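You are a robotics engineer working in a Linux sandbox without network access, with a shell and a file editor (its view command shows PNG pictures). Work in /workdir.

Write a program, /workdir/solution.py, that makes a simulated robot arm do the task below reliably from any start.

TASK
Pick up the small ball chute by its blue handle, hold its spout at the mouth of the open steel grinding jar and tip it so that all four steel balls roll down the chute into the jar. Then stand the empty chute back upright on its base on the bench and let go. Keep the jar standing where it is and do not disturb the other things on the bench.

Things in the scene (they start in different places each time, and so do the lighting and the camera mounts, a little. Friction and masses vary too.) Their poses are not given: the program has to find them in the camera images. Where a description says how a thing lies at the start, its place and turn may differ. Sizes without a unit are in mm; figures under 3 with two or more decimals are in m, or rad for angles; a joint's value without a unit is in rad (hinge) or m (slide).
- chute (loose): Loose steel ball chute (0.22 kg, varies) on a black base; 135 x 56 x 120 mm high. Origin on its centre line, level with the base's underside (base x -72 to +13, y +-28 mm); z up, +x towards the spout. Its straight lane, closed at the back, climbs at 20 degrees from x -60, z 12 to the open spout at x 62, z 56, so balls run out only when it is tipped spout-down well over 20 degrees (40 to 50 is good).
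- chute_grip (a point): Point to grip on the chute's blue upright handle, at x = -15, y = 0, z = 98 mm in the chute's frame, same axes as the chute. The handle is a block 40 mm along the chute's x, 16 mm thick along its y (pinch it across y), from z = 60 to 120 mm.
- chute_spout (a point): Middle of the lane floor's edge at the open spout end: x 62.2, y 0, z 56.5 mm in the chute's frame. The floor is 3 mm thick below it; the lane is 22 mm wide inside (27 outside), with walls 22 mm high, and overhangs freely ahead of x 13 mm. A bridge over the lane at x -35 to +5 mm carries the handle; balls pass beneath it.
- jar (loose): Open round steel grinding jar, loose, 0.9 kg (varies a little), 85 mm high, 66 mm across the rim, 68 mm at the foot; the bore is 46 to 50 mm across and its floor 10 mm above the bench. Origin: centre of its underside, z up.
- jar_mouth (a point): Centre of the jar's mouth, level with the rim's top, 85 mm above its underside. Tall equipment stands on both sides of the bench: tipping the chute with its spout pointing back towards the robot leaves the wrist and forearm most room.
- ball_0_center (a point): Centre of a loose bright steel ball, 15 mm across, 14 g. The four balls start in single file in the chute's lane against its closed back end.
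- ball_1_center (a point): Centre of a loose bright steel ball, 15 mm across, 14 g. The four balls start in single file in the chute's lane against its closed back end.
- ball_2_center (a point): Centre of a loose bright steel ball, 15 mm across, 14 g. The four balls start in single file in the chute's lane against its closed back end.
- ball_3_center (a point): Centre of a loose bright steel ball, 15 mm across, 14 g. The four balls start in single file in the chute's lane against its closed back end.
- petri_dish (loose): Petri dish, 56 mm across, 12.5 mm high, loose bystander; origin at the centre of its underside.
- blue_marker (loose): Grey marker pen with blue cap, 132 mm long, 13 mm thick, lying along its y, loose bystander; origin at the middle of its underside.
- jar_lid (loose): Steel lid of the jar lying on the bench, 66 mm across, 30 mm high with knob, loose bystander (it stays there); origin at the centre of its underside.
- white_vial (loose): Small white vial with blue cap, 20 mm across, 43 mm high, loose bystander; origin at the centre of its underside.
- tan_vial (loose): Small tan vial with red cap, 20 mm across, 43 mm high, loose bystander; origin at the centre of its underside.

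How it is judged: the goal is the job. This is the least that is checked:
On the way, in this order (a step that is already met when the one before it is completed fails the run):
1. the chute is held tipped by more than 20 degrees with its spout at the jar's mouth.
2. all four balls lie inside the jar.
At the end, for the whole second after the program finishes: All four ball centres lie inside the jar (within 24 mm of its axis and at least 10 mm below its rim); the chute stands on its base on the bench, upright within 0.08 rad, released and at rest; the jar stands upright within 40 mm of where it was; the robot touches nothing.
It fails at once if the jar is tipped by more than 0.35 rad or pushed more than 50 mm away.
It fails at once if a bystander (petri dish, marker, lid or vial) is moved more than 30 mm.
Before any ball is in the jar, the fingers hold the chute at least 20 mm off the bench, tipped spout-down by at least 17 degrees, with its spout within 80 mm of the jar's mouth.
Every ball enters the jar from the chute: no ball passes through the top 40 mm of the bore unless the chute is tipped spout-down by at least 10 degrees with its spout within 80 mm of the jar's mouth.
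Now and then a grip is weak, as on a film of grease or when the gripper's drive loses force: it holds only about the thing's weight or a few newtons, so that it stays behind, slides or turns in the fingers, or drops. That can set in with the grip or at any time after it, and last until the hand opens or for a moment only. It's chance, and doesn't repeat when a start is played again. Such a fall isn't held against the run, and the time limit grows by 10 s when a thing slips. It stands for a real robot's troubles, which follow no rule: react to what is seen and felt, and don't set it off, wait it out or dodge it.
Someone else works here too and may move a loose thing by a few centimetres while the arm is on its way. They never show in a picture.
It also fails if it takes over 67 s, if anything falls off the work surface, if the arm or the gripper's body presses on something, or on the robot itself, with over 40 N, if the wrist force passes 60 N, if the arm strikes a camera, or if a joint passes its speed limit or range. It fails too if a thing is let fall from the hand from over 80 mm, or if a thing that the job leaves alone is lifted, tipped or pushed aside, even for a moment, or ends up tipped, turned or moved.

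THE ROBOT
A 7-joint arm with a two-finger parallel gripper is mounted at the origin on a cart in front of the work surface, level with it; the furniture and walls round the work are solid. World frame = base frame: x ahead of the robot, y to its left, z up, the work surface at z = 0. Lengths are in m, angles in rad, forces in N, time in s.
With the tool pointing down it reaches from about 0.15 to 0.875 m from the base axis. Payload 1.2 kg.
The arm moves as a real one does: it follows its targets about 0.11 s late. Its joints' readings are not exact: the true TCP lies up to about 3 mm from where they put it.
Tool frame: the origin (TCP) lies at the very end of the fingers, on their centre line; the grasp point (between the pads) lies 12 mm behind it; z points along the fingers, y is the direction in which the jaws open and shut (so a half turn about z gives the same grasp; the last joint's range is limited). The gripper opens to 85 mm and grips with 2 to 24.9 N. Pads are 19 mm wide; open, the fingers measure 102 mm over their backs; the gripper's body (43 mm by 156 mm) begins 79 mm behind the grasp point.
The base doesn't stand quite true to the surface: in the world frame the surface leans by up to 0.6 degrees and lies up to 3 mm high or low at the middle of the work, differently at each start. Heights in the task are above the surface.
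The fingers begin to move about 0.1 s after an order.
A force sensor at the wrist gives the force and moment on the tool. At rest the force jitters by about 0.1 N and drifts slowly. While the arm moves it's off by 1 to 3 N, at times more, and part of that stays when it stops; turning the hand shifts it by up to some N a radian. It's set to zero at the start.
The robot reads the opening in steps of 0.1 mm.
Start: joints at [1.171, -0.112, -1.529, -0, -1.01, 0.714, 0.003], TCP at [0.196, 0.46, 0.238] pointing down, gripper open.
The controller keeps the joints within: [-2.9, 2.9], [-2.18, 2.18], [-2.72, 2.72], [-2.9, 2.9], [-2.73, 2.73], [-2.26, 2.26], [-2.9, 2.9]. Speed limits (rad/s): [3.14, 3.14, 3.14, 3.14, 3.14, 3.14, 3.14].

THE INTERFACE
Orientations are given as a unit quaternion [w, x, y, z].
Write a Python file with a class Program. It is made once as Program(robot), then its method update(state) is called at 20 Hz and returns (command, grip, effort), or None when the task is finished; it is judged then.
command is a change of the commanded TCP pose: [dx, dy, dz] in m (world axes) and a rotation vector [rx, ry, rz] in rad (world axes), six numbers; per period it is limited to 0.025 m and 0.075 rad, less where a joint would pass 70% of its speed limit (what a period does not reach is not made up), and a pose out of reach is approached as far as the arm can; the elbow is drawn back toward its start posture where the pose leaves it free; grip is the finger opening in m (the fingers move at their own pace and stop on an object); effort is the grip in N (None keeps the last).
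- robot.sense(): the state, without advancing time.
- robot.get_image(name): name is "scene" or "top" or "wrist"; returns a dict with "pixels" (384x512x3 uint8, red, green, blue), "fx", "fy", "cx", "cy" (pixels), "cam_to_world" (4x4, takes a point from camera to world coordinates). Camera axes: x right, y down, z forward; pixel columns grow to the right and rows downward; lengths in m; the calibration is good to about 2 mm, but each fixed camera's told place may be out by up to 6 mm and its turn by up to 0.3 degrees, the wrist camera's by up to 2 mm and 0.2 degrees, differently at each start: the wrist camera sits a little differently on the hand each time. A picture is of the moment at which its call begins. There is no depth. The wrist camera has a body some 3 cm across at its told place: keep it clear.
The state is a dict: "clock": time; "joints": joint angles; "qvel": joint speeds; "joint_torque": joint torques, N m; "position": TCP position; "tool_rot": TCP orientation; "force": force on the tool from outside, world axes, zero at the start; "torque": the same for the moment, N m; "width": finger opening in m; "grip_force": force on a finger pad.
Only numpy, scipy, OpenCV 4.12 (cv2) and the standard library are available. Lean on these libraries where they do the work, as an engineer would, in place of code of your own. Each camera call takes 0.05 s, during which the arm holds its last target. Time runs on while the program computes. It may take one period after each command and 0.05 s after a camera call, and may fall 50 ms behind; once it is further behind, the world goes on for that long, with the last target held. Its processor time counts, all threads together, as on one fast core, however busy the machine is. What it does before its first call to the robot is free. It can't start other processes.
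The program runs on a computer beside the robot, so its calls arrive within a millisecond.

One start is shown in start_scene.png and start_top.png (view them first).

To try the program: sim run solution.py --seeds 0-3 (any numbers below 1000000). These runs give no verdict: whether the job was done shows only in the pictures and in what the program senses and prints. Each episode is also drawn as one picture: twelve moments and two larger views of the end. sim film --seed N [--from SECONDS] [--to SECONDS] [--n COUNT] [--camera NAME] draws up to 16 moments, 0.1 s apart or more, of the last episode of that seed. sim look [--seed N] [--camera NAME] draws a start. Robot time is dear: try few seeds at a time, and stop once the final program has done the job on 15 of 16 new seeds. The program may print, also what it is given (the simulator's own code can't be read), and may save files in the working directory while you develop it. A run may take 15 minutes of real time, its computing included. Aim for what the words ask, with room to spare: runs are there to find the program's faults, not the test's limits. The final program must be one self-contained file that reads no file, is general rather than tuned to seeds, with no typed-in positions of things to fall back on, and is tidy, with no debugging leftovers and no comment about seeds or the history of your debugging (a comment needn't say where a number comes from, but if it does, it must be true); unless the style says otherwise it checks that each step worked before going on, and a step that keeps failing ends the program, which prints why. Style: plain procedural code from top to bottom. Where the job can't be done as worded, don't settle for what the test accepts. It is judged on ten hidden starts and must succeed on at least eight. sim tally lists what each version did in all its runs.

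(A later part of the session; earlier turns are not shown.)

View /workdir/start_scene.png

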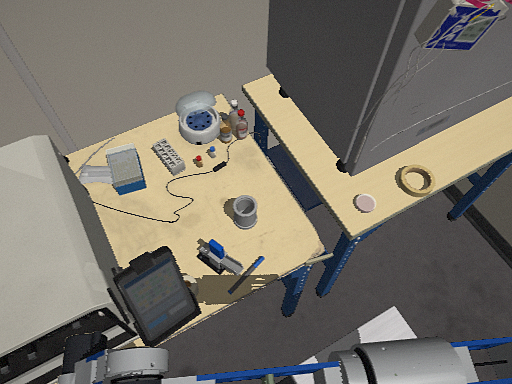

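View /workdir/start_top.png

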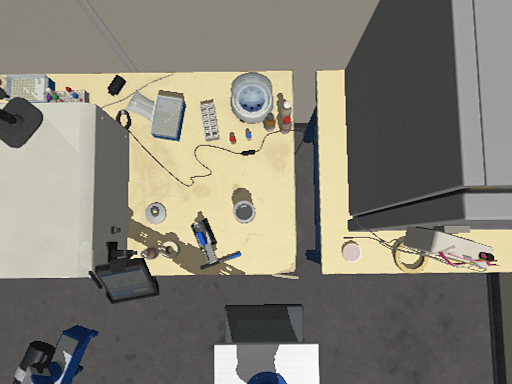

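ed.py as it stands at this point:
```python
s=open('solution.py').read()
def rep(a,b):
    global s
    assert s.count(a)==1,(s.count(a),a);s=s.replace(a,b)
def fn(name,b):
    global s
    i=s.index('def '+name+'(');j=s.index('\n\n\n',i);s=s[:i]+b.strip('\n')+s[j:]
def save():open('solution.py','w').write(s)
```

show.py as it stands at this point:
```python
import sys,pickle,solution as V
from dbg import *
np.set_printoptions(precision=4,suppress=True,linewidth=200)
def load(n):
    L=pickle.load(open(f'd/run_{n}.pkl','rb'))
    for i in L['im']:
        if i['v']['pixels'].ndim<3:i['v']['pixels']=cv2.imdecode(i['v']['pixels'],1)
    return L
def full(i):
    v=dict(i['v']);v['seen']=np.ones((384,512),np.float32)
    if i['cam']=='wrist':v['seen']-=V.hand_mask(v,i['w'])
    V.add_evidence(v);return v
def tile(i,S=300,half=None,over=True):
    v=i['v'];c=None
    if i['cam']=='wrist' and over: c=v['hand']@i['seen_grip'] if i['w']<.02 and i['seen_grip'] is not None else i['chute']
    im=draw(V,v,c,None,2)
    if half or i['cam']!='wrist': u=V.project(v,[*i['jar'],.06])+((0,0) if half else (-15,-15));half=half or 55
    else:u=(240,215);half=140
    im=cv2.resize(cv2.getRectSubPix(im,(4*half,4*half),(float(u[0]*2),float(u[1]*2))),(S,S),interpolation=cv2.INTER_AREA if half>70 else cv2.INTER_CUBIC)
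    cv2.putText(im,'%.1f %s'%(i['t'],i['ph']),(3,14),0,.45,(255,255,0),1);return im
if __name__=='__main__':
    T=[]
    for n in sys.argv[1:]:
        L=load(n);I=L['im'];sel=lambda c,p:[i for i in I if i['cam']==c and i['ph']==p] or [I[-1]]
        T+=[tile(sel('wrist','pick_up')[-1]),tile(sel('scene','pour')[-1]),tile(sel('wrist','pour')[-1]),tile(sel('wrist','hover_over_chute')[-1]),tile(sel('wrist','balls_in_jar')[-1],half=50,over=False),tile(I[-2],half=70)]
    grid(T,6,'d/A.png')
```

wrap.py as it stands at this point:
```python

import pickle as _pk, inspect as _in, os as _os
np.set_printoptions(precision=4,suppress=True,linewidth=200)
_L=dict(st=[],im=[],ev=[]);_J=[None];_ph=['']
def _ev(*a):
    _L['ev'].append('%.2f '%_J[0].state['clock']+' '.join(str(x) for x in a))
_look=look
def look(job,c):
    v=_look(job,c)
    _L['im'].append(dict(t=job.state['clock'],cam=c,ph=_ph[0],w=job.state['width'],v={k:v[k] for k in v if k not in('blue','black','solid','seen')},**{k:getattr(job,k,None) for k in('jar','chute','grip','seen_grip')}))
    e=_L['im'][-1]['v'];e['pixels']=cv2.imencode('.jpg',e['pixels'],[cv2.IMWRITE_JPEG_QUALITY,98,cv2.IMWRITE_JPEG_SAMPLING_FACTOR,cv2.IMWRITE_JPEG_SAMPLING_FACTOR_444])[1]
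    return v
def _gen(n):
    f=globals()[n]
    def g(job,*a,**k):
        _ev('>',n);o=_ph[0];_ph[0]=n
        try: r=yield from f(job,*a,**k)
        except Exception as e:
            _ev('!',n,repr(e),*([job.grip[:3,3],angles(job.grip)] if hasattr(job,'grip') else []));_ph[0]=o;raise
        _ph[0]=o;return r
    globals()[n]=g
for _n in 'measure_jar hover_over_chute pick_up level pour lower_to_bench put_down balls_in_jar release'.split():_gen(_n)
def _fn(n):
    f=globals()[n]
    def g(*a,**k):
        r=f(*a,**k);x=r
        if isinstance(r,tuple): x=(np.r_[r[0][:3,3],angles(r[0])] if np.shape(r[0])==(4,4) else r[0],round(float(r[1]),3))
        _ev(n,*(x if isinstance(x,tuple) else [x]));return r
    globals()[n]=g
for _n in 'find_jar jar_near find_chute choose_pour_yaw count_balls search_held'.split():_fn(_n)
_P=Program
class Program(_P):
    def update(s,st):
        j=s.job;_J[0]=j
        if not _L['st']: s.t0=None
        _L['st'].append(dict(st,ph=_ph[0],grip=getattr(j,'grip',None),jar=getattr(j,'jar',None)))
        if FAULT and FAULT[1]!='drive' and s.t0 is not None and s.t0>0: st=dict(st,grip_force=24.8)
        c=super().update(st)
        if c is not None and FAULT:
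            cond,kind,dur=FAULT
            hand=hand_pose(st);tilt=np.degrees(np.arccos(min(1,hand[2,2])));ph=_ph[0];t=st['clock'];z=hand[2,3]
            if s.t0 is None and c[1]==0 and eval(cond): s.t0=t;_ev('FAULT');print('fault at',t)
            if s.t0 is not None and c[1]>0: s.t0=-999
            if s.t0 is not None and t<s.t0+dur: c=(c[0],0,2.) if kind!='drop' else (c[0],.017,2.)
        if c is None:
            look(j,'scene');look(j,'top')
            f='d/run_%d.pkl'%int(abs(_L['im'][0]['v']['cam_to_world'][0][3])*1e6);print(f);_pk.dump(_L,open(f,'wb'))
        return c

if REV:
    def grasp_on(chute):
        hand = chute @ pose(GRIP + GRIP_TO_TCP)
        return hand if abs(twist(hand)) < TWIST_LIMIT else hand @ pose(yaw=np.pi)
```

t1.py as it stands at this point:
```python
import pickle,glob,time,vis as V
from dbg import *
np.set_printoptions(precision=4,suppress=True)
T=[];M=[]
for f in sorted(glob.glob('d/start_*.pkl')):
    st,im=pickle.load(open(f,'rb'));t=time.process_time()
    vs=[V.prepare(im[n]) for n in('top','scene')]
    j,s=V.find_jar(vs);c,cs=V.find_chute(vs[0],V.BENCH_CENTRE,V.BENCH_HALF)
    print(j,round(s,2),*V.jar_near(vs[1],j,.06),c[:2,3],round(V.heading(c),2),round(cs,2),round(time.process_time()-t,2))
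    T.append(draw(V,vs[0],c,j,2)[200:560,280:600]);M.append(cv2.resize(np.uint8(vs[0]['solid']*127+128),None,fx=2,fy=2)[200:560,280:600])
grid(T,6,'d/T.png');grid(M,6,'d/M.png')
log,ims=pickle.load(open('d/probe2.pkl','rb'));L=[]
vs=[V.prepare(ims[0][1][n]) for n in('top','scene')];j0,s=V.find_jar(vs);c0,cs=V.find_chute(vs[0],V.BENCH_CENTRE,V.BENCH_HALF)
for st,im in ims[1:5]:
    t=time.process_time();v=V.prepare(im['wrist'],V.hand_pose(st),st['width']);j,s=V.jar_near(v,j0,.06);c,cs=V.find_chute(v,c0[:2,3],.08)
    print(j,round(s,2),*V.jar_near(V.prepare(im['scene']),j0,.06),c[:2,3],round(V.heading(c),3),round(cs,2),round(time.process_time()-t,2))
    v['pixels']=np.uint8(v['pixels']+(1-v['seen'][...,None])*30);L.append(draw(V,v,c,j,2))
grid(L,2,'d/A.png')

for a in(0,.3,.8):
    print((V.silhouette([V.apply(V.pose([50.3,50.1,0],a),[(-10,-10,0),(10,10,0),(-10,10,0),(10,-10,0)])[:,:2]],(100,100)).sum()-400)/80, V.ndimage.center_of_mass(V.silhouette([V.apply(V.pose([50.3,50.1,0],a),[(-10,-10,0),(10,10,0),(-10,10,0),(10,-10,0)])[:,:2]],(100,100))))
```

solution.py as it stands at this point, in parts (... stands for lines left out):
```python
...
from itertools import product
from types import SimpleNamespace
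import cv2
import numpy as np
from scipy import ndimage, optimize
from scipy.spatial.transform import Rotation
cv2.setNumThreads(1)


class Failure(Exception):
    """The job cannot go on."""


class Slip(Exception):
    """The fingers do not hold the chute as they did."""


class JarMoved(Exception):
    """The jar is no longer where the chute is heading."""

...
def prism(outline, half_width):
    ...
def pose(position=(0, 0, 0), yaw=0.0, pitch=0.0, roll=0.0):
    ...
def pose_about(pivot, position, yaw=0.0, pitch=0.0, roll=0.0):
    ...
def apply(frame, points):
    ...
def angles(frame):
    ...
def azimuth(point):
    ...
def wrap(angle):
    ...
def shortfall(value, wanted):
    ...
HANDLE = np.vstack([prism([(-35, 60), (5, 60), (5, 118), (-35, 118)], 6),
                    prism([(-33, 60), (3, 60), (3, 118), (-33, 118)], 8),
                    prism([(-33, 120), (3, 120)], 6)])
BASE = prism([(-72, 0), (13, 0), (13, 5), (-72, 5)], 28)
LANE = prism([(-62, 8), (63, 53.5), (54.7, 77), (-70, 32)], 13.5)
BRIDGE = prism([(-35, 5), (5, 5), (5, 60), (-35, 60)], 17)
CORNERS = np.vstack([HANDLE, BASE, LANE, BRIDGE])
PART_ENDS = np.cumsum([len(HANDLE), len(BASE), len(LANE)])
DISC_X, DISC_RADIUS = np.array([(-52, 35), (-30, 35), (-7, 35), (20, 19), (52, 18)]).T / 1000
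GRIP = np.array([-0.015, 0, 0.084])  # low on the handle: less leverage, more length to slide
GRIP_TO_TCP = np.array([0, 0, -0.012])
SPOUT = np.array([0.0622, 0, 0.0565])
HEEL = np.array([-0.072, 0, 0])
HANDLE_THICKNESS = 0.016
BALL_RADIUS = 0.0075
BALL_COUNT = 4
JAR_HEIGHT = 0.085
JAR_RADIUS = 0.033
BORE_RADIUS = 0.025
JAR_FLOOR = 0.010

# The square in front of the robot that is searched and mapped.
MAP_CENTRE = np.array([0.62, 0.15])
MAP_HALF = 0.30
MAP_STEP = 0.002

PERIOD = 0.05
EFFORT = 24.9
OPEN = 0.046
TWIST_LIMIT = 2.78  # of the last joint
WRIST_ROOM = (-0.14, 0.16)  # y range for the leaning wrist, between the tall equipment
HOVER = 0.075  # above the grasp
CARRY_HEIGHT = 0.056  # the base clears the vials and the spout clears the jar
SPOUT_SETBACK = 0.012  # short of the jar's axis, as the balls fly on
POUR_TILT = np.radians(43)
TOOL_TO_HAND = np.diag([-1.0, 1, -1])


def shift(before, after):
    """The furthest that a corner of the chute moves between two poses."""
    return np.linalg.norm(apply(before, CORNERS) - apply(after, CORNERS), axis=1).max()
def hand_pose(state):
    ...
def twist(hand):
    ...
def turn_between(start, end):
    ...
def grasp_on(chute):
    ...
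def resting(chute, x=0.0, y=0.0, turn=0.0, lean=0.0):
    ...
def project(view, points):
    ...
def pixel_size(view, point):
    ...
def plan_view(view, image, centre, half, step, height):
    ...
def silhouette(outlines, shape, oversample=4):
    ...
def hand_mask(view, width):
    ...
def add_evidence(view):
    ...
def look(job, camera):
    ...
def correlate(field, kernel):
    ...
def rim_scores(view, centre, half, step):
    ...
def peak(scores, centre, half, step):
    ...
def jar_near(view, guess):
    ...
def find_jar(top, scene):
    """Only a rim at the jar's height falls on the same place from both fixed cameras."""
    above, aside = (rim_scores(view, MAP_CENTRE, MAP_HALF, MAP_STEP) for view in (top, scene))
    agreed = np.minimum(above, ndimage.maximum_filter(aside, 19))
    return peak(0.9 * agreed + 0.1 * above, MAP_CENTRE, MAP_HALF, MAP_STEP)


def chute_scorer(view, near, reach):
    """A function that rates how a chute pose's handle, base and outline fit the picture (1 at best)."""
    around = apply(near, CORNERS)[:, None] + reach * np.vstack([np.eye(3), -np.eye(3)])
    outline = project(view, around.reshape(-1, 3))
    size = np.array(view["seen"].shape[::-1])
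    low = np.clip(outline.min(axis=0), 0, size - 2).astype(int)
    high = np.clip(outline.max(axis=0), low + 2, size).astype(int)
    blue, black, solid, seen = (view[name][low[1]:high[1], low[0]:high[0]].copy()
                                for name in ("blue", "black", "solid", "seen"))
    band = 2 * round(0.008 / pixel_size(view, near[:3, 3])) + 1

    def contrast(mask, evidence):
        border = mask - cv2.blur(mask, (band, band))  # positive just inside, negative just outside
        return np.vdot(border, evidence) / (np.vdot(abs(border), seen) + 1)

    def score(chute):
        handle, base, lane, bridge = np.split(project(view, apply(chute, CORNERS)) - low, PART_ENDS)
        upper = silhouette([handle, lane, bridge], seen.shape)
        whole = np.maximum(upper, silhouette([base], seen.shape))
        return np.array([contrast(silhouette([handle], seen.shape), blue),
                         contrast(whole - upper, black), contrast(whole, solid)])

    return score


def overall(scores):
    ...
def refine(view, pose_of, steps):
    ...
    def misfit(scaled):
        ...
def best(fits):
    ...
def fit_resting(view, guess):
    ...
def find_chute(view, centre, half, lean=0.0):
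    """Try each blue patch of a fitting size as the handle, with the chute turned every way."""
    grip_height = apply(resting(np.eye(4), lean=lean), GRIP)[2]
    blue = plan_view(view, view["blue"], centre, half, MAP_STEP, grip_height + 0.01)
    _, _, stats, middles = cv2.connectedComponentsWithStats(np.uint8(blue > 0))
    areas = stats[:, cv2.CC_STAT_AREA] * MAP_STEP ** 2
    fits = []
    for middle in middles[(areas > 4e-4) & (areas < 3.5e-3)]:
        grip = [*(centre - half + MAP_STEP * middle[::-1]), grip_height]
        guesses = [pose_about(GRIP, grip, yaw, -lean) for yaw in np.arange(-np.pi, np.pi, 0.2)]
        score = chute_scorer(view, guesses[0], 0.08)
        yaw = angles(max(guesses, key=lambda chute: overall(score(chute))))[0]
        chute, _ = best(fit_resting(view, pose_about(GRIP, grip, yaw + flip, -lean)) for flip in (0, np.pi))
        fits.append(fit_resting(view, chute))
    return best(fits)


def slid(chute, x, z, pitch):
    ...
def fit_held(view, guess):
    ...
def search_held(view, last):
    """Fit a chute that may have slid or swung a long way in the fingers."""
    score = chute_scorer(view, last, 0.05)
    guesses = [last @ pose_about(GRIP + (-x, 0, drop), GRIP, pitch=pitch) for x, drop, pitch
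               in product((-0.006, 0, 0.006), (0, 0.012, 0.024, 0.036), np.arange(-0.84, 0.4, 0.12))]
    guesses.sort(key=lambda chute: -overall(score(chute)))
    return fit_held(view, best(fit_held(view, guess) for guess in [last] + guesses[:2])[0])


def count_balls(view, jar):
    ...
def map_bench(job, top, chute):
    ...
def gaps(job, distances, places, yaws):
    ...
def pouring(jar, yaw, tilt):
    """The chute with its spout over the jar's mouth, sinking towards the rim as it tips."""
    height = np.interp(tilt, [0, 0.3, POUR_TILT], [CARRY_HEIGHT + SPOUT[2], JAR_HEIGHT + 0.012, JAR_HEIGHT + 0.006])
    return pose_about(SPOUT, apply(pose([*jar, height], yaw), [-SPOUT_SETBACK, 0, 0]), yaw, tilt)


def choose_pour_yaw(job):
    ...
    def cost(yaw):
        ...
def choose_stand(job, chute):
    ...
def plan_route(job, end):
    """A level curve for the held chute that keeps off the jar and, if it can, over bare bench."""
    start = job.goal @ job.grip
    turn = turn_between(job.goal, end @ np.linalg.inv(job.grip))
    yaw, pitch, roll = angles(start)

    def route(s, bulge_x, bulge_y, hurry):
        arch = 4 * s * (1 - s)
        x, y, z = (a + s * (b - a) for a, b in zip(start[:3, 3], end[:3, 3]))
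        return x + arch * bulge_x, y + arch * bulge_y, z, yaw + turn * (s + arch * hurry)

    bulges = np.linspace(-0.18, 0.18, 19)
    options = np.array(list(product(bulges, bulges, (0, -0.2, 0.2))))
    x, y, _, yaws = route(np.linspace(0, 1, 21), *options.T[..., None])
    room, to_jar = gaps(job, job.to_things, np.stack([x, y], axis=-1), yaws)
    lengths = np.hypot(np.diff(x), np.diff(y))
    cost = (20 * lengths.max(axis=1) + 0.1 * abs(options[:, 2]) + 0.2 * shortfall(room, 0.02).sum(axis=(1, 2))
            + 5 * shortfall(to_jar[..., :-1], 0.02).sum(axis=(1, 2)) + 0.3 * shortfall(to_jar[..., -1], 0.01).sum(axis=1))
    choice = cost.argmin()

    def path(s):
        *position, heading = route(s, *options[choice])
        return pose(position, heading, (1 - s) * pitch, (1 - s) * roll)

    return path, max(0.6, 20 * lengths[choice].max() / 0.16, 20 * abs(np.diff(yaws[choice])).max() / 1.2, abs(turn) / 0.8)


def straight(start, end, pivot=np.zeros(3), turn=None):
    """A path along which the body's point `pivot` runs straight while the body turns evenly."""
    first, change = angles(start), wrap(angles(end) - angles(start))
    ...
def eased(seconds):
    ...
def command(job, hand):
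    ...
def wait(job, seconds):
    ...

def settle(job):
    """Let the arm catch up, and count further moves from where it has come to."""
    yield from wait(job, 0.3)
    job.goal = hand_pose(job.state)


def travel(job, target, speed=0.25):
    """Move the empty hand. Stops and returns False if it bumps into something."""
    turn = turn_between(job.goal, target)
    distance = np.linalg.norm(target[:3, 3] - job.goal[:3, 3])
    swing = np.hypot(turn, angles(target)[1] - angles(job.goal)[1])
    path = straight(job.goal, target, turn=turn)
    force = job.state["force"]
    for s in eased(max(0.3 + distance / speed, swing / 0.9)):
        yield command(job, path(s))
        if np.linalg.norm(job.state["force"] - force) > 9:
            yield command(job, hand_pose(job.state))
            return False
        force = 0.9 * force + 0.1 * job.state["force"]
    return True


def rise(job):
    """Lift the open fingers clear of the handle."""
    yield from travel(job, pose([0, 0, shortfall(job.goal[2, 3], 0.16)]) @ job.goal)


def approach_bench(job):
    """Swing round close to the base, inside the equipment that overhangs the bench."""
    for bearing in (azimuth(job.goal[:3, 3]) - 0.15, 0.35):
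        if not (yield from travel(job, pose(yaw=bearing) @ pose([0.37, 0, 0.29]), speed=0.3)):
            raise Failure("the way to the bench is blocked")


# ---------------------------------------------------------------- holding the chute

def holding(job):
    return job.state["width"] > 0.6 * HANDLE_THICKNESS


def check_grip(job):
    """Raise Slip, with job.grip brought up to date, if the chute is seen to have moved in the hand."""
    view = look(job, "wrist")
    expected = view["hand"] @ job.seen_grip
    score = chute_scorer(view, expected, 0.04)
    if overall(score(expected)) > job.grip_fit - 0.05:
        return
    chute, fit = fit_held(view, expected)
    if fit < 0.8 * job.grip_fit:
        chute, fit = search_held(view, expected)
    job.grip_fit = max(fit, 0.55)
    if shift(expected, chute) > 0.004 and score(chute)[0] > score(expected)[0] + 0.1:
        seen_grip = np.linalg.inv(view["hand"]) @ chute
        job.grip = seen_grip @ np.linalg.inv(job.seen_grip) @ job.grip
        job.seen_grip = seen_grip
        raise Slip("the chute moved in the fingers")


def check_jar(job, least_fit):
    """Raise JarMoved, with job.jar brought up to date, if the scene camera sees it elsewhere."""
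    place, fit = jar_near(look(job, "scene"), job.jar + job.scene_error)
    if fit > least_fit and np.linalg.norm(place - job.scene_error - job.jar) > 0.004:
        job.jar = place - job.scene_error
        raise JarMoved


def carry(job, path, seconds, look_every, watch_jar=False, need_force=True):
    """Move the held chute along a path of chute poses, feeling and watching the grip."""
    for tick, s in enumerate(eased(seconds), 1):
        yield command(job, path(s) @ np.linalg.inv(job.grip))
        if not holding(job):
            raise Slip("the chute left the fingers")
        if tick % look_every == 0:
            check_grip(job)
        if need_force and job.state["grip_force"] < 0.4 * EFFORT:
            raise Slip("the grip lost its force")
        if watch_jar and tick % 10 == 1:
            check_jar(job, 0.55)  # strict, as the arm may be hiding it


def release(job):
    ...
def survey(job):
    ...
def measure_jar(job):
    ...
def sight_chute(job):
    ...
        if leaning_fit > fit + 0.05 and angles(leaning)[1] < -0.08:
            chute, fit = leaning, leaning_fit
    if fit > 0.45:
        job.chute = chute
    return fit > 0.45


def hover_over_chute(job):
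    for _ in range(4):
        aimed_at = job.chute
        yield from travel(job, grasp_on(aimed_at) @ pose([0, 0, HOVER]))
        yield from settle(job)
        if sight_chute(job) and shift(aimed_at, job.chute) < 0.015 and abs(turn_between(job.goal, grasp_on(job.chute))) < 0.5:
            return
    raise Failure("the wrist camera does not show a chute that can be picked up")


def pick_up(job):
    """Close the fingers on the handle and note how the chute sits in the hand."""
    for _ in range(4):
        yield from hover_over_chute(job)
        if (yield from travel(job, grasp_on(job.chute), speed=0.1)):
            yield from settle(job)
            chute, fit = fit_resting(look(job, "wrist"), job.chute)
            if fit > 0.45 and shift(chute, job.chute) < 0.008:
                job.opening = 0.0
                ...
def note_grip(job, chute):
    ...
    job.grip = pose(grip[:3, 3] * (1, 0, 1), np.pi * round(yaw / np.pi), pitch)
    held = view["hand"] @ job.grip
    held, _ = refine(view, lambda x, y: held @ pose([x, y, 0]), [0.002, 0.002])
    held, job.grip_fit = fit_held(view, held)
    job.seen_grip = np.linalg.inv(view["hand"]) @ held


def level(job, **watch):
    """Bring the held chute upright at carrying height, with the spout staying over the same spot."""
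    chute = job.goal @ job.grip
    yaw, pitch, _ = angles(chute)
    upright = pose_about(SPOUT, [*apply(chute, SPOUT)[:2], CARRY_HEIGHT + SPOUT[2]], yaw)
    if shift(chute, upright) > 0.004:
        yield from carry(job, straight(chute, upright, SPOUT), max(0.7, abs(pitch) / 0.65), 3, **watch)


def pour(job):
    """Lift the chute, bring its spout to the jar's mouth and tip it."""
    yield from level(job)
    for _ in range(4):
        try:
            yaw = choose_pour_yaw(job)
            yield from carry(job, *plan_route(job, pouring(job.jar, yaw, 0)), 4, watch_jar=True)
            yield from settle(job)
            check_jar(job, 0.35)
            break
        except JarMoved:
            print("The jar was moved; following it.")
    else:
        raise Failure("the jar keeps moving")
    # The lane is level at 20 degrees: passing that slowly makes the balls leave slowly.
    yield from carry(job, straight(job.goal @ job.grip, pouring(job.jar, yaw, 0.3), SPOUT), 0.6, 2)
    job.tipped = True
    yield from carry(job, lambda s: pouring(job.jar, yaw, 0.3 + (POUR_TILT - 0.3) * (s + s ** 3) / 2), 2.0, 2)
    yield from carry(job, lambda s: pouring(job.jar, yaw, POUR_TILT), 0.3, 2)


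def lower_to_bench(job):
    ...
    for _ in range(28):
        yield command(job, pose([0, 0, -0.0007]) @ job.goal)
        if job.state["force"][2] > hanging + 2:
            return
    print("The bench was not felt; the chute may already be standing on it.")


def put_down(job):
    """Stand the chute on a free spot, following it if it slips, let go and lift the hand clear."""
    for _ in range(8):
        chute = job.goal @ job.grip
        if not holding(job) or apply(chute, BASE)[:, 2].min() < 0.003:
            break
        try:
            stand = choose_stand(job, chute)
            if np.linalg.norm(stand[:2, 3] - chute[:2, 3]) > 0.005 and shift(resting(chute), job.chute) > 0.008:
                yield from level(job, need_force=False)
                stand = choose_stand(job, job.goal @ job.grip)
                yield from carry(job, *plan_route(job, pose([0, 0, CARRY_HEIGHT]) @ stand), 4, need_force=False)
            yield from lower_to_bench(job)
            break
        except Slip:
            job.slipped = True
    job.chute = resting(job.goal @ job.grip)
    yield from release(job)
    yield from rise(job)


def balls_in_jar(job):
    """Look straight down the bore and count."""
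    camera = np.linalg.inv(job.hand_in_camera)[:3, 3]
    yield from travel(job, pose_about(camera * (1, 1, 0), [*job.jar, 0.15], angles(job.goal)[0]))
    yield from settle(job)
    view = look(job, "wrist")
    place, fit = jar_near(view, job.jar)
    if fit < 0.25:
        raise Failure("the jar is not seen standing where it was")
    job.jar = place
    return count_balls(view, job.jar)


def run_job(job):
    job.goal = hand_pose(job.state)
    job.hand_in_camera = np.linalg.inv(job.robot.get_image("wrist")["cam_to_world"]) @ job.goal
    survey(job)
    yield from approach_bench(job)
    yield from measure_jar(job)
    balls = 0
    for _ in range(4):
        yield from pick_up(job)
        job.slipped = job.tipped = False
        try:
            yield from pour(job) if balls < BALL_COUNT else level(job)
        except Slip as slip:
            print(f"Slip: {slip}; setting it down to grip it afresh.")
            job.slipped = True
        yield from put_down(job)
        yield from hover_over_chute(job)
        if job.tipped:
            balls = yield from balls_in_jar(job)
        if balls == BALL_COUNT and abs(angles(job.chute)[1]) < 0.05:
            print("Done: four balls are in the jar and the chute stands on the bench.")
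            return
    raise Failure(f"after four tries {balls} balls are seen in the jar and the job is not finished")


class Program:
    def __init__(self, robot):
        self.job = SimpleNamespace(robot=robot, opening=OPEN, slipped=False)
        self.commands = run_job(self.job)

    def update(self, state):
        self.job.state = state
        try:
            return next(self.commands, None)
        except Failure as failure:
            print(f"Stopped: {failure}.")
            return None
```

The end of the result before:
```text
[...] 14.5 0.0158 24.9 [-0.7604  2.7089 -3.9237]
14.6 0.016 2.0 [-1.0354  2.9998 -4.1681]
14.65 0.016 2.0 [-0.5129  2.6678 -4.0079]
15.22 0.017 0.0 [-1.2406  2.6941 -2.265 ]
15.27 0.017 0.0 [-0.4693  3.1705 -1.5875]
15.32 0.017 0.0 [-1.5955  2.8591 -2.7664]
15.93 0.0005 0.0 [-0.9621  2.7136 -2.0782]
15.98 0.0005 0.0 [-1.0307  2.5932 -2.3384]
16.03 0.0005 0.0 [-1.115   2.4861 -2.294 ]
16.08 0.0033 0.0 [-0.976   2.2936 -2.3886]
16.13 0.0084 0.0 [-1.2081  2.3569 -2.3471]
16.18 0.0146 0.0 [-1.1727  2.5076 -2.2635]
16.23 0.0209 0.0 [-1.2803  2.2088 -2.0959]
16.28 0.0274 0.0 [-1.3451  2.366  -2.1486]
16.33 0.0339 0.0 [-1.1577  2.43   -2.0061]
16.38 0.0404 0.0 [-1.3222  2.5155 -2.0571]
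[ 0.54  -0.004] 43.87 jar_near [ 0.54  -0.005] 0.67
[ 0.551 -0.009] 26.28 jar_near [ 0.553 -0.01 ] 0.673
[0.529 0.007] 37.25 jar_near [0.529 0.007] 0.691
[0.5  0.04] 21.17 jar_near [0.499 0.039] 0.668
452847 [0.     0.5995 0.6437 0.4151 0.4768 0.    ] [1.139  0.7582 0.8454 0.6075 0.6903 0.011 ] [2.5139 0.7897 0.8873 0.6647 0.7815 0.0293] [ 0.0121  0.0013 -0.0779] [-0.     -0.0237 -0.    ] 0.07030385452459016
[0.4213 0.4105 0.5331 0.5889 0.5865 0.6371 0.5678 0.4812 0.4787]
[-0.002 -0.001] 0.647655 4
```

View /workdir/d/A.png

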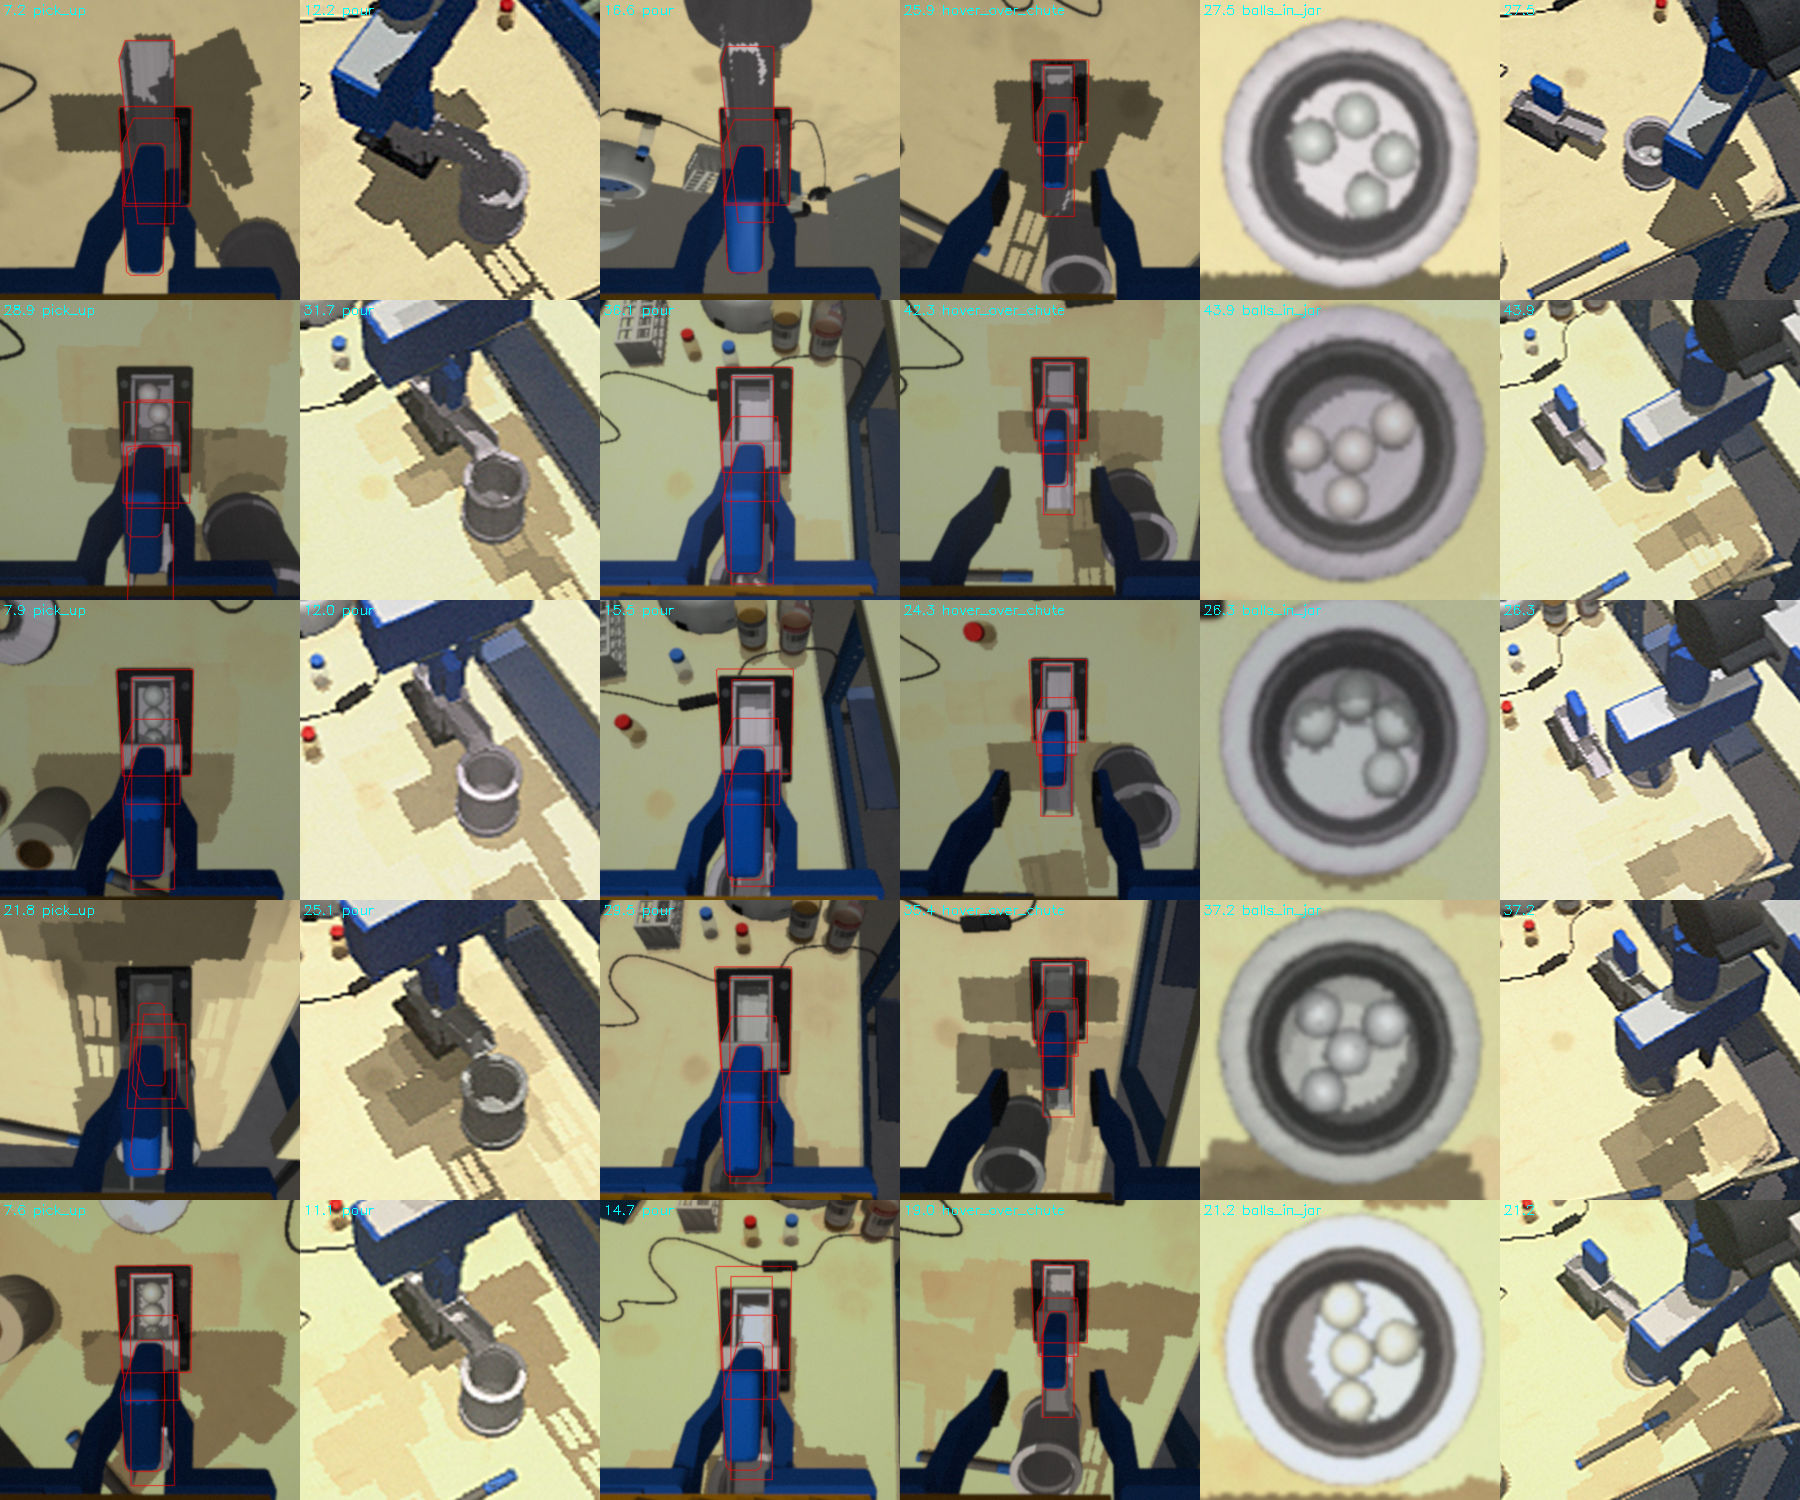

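```bash
cd /workdir; export OMP_NUM_THREADS=1; python3 - <<'E'
from ed import *
rep('class Slip(Exception):','''class Bump(Failure):
    """The empty hand ran into something."""


class Slip(Exception):''')
rep('HOVER = 0.075','SCREEN_CORNER = (0.42, 0.28)  # the fixed screen overhangs the bench at smaller x and larger y\nHOVER = 0.075')
rep('PERIOD = 0.05\n','PERIOD = 0.05\nLAST_TRY = 58  # s; a later start could not finish in time\n')
fn('grasp_on','''
def to_screen(x, y):
    return np.hypot(shortfall(SCREEN_CORNER[0], x), shortfall(y, SCREEN_CORNER[1]))


def grasp_on(job, chute):
    """The hand's pose on the handle: the camera behind the chute, if joint range and room allow."""
    def trouble(hand):
        return abs(twist(hand)) > TWIST_LIMIT, to_screen(*apply(hand, job.camera)[:2]) < 0.04

    return min((chute @ pose(GRIP + GRIP_TO_TCP, yaw) for yaw in (np.pi, 0)), key=trouble)
''')
rep('def chute_scorer(view, near, reach):','def chute_scorer(view, near, reach, oversample=4):')
rep('''        upper = silhouette([handle, lane, bridge], seen.shape)
        whole = np.maximum(upper, silhouette([base], seen.shape))
        return np.array([contrast(silhouette([handle], seen.shape), blue),
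                         contrast(whole - upper, black), contrast(whole, solid)])''','''        handle_only, upper, whole = (silhouette(parts, seen.shape, oversample)
                                     for parts in ([handle], [handle, lane, bridge], [handle, lane, bridge, base]))
        return np.array([contrast(handle_only, blue), contrast(whole - upper, black), contrast(whole, solid)])''')
rep('guesses[0], 0.08)','guesses[0], 0.08, oversample=1)');rep('(view, last, 0.05)','(view, last, 0.05, oversample=1)')
fn('travel','''
def travel(job, target, speed=0.25):
    """Move the empty hand, stopping if it bumps into something."""
    turn = turn_between(job.goal, target)
    distance = np.linalg.norm(target[:3, 3] - job.goal[:3, 3])
    swing = np.hypot(turn, angles(target)[1] - angles(job.goal)[1])
    path = straight(job.goal, target, turn=turn)
    for s in eased(max(0.3 + distance / speed, swing / 0.85)):
        yield command(job, path(s))
        if s > 0.1 and jolted(job):
            yield command(job, hand_pose(job.state))
            raise Bump("the hand ran into something")
''')
rep('def travel(','''def jolted(job):
    return np.linalg.norm(job.state["force"] - job.usual_force) > 9


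def travel(''')
rep('''        if not (yield from travel(job, pose(yaw=bearing) @ pose([0.37, 0, 0.29]), speed=0.3)):
            raise Failure("the way to the bench is blocked")''','''        yield from travel(job, pose(yaw=bearing) @ pose([0.37, 0, 0.29]), speed=0.3)''')
rep('inside the equipment that overhangs','inside the screen that overhangs')
fn('check_grip','''
def check_grip(job):
    """Raise Slip, with job.grip brought up to date, if the chute is seen to have moved in the hand."""
    view = look(job, "wrist")
    expected = view["hand"] @ job.seen_grip
    score = chute_scorer(view, expected, 0.04)
    if overall(score(expected)) > job.grip_fit - 0.05:
        return
    chute, fit = fit_held(view, expected)
    if fit < 0.8 * job.grip_fit:
        chute, fit = search_held(view, expected)
    seen_grip = np.linalg.inv(view["hand"]) @ chute
    if fit < 0.42 or abs(angles(seen_grip)[1]) > 1.0:
        raise Slip("the chute is not seen in the fingers")
    job.grip_fit = max(fit, 0.55)
    # The handle's score decides, as it does not depend on what lies behind the chute.
    if shift(expected, chute) > 0.004 and score(chute)[0] > score(expected)[0] + 0.1:
        job.grip = seen_grip @ np.linalg.inv(job.seen_grip) @ job.grip
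        job.seen_grip = seen_grip
        raise Slip("the chute moved in the fingers")
''')
fn('carry','''
def carry(job, path, seconds, look_every, watch):
    """Move the held chute along a path of chute poses; `watch` lists "grip", "force" and "jar" checks."""
    for tick, s in enumerate(eased(seconds), 1):
        yield command(job, path(s) @ np.linalg.inv(job.grip))
        if not holding(job):
            raise Slip("the chute left the fingers")
        if s > 0.1 and jolted(job):
            yield command(job, hand_pose(job.state))
            raise Slip("the chute knocked against something")
        if "grip" in watch and tick % look_every == 0:
            check_grip(job)
        if "force" in watch and job.state["grip_force"] < FIRM:
            raise Slip("the grip lost its force")
        if "jar" in watch and tick % 10 == 1:
            check_jar(job, 0.55)  # strict, as the arm may be hiding it
''')
rep('EFFORT = 24.9\n','EFFORT = 24.9\nFIRM = 0.4 * EFFORT\n')
fn('hover_over_chute','''
def hover_over_chute(job):
    """Follow the chute until the hand is lined up above its handle."""
    height = HOVER
    for _ in range(5):
        aimed_at = job.chute
        yield from travel(job, grasp_on(job, aimed_at) @ pose([0, 0, height]))
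        yield from settle(job)
        if not sight_chute(job):
            height += 0.02
        elif shift(aimed_at, job.chute) < 0.015:
            return job.chute @ np.linalg.inv(aimed_at) @ grasp_on(job, aimed_at)
    raise Failure("the wrist camera shows no standing or leaning chute")
''')
rep('until the hand is lined up above its handle."""','until the hand is lined up above its handle; returns the grasp below."""')
fn('pick_up','''
def close_on_handle(job, grasp):
    """Go down to the grasp and close the fingers; returns what went wrong, if anything."""
    try:
        yield from travel(job, grasp, speed=0.09)
    except Bump as bump:
        return bump
    yield from settle(job)
    chute, fit = fit_resting(look(job, "wrist"), job.chute)
    if fit < 0.45 or shift(chute, job.chute) > 0.008:
        return "the chute is not where it was"
    job.opening = 0.0
    yield from wait(job, 0.65)
    if abs(job.state["width"] - HANDLE_THICKNESS) > 0.002:
        return "the fingers are not flat on the handle"
    if job.state["grip_force"] < FIRM:
        return "the grip is weak"
    note_grip(job, chute)
    return None


def pick_up(job):
    for _ in range(4):
        grasp = yield from hover_over_chute(job)
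        trouble = yield from close_on_handle(job, grasp)
        if trouble is None:
            return
        print(f"Gripping again: {trouble}.")
        yield from release(job)
        yield from rise(job)
    raise Failure("the handle could not be gripped")
''')
rep('def level(job, **watch):','def level(job, watch):');rep('3, **watch)','3, watch)')
fn('pour','''
def pour(job):
    """Lift the chute, bring its spout to the jar's mouth and tip it."""
    watch = ["grip", "force"]
    yield from level(job, watch)
    for _ in range(4):
        try:
            yaw = choose_pour_yaw(job)
            yield from carry_to(job, pouring(job.jar, yaw, 0), watch + ["jar"])
            yield from settle(job)
            check_jar(job, 0.35)
            break
        except JarMoved:
            print("The jar was moved; following it.")
    else:
        yield from put_down(job)
        raise Failure("the jar keeps moving")
    yield from carry(job, straight(job.goal @ job.grip, pouring(job.jar, yaw, SAFE_TILT), SPOUT), 0.6, 2, watch)
    job.tipped = True

    def tipping(s):  # slow at first, so that the balls leave slowly
        return pouring(job.jar, yaw, SAFE_TILT + (POUR_TILT - SAFE_TILT) * (s + s ** 3) / 2)

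    yield from carry(job, tipping, 2.0, 2, watch)
    yield from carry(job, lambda s: tipping(1), 0.3, 2, watch)
''')
rep('POUR_TILT = np','SAFE_TILT = np.radians(17)  # the lane still climbs\nPOUR_TILT = np')
rep('''    height = np.interp(tilt, [0, 0.3, POUR_TILT], [CARRY_HEIGHT + SPOUT[2], JAR_HEIGHT + 0.012, JAR_HEIGHT + 0.006])''','''    height = np.interp(tilt, [0, SAFE_TILT, POUR_TILT],
                       [CARRY_HEIGHT + SPOUT[2], JAR_HEIGHT + 0.012, JAR_HEIGHT + 0.006])''')
rep('def pour(job):','''def carry_to(job, end, watch):
    """Carry the upright chute round the jar or, if there is no way round, over it."""
    path, seconds, clear = plan_route(job, end)
    up = pose([0, 0, 0 if clear else JAR_HEIGHT + 0.015 - CARRY_HEIGHT])
    if not clear:
        yield from carry(job, straight(path(0), up @ path(0)), 0.6, 4, watch)
    yield from carry(job, lambda s: up @ path(s), seconds, 4, watch)
    if not clear:
        yield from carry(job, straight(up @ end, end), 0.6, 4, watch)


def pour(job):''')
rep('''    return path, max(0.6, 20 * lengths[choice].max() / 0.16, 20 * abs(np.diff(yaws[choice])).max() / 1.2, abs(turn) / 0.8)''','''    clearance = to_jar[choice, :, :-1].min(axis=1)
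    seconds = max(0.6, pace[choice] / 0.16, abs(turn) / 0.75)
    return path, seconds, clearance.min() > min(0.008, clearance[0] - 0.002)''')
rep('''    lengths = np.hypot(np.diff(x), np.diff(y))
    cost = (20 * lengths.max(axis=1) + 0.1 * abs(options[:, 2]) + 0.2 * shortfall(room, 0.02).sum(axis=(1, 2))
            + 5 * shortfall(to_jar[..., :-1], 0.02).sum(axis=(1, 2)) + 0.3 * shortfall(to_jar[..., -1], 0.01).sum(axis=1))
''','''    pace = np.hypot(np.diff(x), np.diff(y)).max(axis=1) / samples[1]
    cost = (pace + 0.1 * abs(options[:, 2])
            + 0.2 * shortfall(room, 0.02).sum(axis=(1, 2))
            + 5 * shortfall(to_screen(x, y), 0.13).sum(axis=1)
            + 5 * shortfall(to_jar[..., :-1], 0.02).sum(axis=(1, 2))
            + 0.3 * shortfall(to_jar[..., -1], 0.01).sum(axis=1))  # the spout alone passes above the rim
''')
rep('''    x, y, _, yaws = route(np.linspace(0, 1, 21), ''','''    samples = np.linspace(0, 1, 21)
    x, y, _, yaws = route(samples, ''')
rep('''    """A level curve for the held chute that keeps off the jar and, if it can, over bare bench."""''','''    """A curve for the held chute, over bare bench if possible; its time; whether it misses the jar."""''')
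fn('lower_to_bench','''
def lower_to_bench(job, watch):
    """Bring the held chute down until the bench is felt: slowly all the way if it is unwatched."""
    chute = job.goal @ job.grip
    if "grip" in watch:
        just_above = pose([*chute[:2, 3], min(0.009, chute[2, 3])], angles(chute)[0])
        yield from carry(job, straight(chute, just_above), 0.7, 4, watch)
    yield from wait(job, 0.2)
    hanging = job.state["force"][2]
    while job.goal[2, 3] > 0.05:
        yield command(job, pose([0, 0, -0.0007]) @ job.goal)
        if job.state["force"][2] > hanging + 2:
            return
    raise Failure("the bench was not felt under the chute")
''')
fn('put_down','''
def put_down(job):
    """Stand the chute on a free spot, following it while it slips, let go and lift the hand clear."""
    for watch in [["grip"]] * 10 + [[]] * 2:
        chute = job.goal @ job.grip
        if not holding(job) or apply(hand_pose(job.state) @ job.grip, BASE)[:, 2].min() < 0.003:
            break
        try:
            stand = choose_stand(job, chute)
            if np.linalg.norm(stand[:2, 3] - chute[:2, 3]) > 0.005 and shift(resting(chute), job.chute) > 0.008:
                yield from level(job, watch)
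                yield from carry_to(job, pose([0, 0, CARRY_HEIGHT]) @ choose_stand(job, job.goal @ job.grip), watch)
            yield from lower_to_bench(job, watch)
            break
        except Slip as slip:
            if not job.slipped:
                print(f"Slip while setting down: {slip}.")
            job.slipped = True
    else:
        raise Failure("the chute could not be brought down to the bench")
    job.chute = resting(job.goal @ job.grip)
    yield from release(job)
    yield from rise(job)
''')
rep('''    camera = np.linalg.inv(job.hand_in_camera)[:3, 3]
    yield from travel(job, pose_about(camera * (1, 1, 0), [*job.jar, 0.15], angles(job.goal)[0]))''','''    yield from travel(job, pose_about(job.camera * (1, 1, 0), [*job.jar, 0.16], azimuth(job.jar)))''')
fn('run_job','''
def run_job(job):
    job.goal = hand_pose(job.state)
    job.hand_in_camera = np.linalg.inv(job.robot.get_image("wrist")["cam_to_world"]) @ job.goal
    job.camera = np.linalg.inv(job.hand_in_camera)[:3, 3]
    survey(job)
    yield from approach_bench(job)
    yield from measure_jar(job)
    balls = full_pours = 0
    while job.state["clock"] < LAST_TRY:
        yield from pick_up(job)
        job.slipped = job.tipped = False
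        if balls < BALL_COUNT:
            try:
                yield from pour(job)
                full_pours += 1
            except Slip as slip:
                print(f"Slip: {slip}; setting the chute down.")
                job.slipped = True
        yield from put_down(job)
        yield from hover_over_chute(job)
        if job.tipped:
            balls = yield from balls_in_jar(job)
        if balls == BALL_COUNT and abs(angles(job.chute)[1]) < 0.05:
            print("Done: four balls are in the jar and the chute stands on the bench.")
            return
        if balls < BALL_COUNT and full_pours == 2:
            raise Failure(f"only {balls} balls are seen in the jar after pouring twice")
    raise Failure(f"no time is left for another try; {balls} balls are seen in the jar")
''')
# a freshly regripped leaning chute touches the bench too, but must be lifted
rep('''        if not holding(job) or apply(hand_pose(job.state) @ job.grip, BASE)[:, 2].min() < 0.003:''','''        landed = job.slipped and apply(hand_pose(job.state) @ job.grip, BASE)[:, 2].min() < 0.003
        if landed or not holding(job):''')
rep('slipped=False)','slipped=False, usual_force=np.zeros(3))')
rep('''        self.job.state = state
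''','''        self.job.state = state
        self.job.usual_force += 0.1 * (state["force"] - self.job.usual_force)
''')
rep('0.16)]) @ job.goal','0.165)]) @ job.goal')
save()
w=open('wrap.py').read().replace('def grasp_on(chute)','def grasp_on(job,chute)');open('wrap.py','w').write(w)
E
cat > t5.py <<'E'
from show import *
import glob
from types import SimpleNamespace as NS
rng=np.random.default_rng(0);T=[];res=[]
for f in sorted(glob.glob('d/start_*.pkl')):
    st,im=pickle.load(open(f,'rb'))
    job=NS(robot=NS(get_image=im.get),camera=np.array([.08,-.01,.15]));V.survey(job)
    def plan():
        h=V.grasp_on(job,job.chute);job.grip=np.linalg.inv(h)@job.chute;job.goal=V.pose([0,0,.056])@h
        y=V.choose_pour_yaw(job);e=V.pouring(job.jar,y,0);return y,e,*V.plan_route(job,e)
    y,e,p,sec,cl=plan();top=im['top'];I=draw(V,top,e,job.jar,2)
    for c,col in[(p(s),(0,160,0)) for s in np.linspace(0,1,7)[1:-1]]+[(V.choose_stand(job,e),(255,0,0))]:
        for part in(V.BASE,V.LANE):cv2.polylines(I,[cv2.convexHull(np.int32(V.project(top,V.apply(c,part))*2))],True,col,1)
    I=I[200:560,290:610].copy();cv2.putText(I,'%d %.1f %s'%(np.degrees(V.wrap(y)),sec,cl),(5,350),0,.6,(0,0,255),2);T.append(I)
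    for k in range(12):
        job.jar=rng.uniform([.43,-.06],[.68,.12]);job.chute=V.pose([*rng.uniform([.45,.02],[.63,.27]),0],rng.uniform(-3.14,3.14))
        r,j=V.gaps(job,job.to_things,job.chute[:2,3],V.angles(job.chute)[0])
        if min(r.min(),j.min())<.005:continue
        y,e,p,sec,cl=plan();P=[p(s) for s in V.eased(sec)];g=[V.gaps(job,job.to_things,c[:2,3],V.angles(c)[0]) for c in P];H=[c@np.linalg.inv(job.grip) for c in P]
        res.append([*job.jar,np.degrees(V.wrap(y)),sec,cl,min(a[1][:-1].min() for a in g),min(a[0].min() for a in g),max(V.apply(c,V.BASE)[:,0].max() for c in P),max(abs(V.twist(h)) for h in H),abs(V.wrap(np.diff([V.angles(h)[0] for h in H]))).max(),job.jar[1]+.2*np.sin(y),np.linalg.norm(V.choose_stand(job,e)[:2,3]-e[:2,3])])
grid(T,6,'d/A.png');r=np.array(res);np.set_printoptions(precision=3);print(len(r),r.min(0),r.mean(0),r.max(0),sep='\n');print(r[r[:,7]>.795])
E
python3 t5.py
```

View /workdir/d/A.png

```text
120
[   0.431   -0.06  -178.854    0.852    0.      -0.001   -0.035    0.616    0.128    0.      -0.139    0.041]
[  0.557   0.021 -24.291   2.443   0.      0.002   0.011   0.721   1.582   0.045  -0.005   0.088]
[  0.678   0.119 178.854   4.645   0.      0.002   0.063   0.836   2.776   0.072   0.157   0.244]
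[[   0.669   -0.033 -178.854    2.199    0.       0.002   -0.035    0.822    1.463    0.041   -0.037    0.158]
 [   0.657   -0.052 -155.936    1.987    0.       0.002   -0.035    0.802    1.251    0.071   -0.134    0.126]
 [   0.666   -0.024  176.562    3.328    0.       0.002   -0.035    0.814    0.956    0.025   -0.012    0.164]
 [   0.661   -0.033 -178.854    2.364    0.       0.002   -0.035    0.808    0.51     0.028   -0.037    0.158]
 [   0.678   -0.012  165.103    3.119    0.       0.002   -0.035    0.831    2.693    0.072    0.039    0.184]
 [   0.654   -0.051 -167.395    2.483    0.       0.002   -0.033    0.802    1.651    0.059   -0.095    0.13 ]
 [   0.664    0.019  146.768    2.779    0.       0.001   -0.035    0.829    0.89     0.059    0.129    0.244]
 [   0.647   -0.003  160.519    3.229    0.       0.002   -0.035    0.808    2.022    0.034    0.064    0.164]
 [   0.662    0.025  139.893    3.578    0.      -0.001   -0.035    0.818    1.733    0.018    0.154    0.161]
 [   0.673   -0.047 -158.228    1.941    0.       0.002   -0.035    0.819    0.572    0.018   -0.121    0.13 ]
 [   0.645    0.024  144.477    3.057    0.       0.002   -0.035    0.836    0.614    0.009    0.14     0.171]
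 [   0.628    0.024  151.352    2.598    0.       0.002   -0.035    0.804    0.485    0.011    0.12     0.143]
 [   0.643   -0.028  176.562    2.677    0.       0.002   -0.035    0.798    1.719    0.04    -0.016    0.166]]
```

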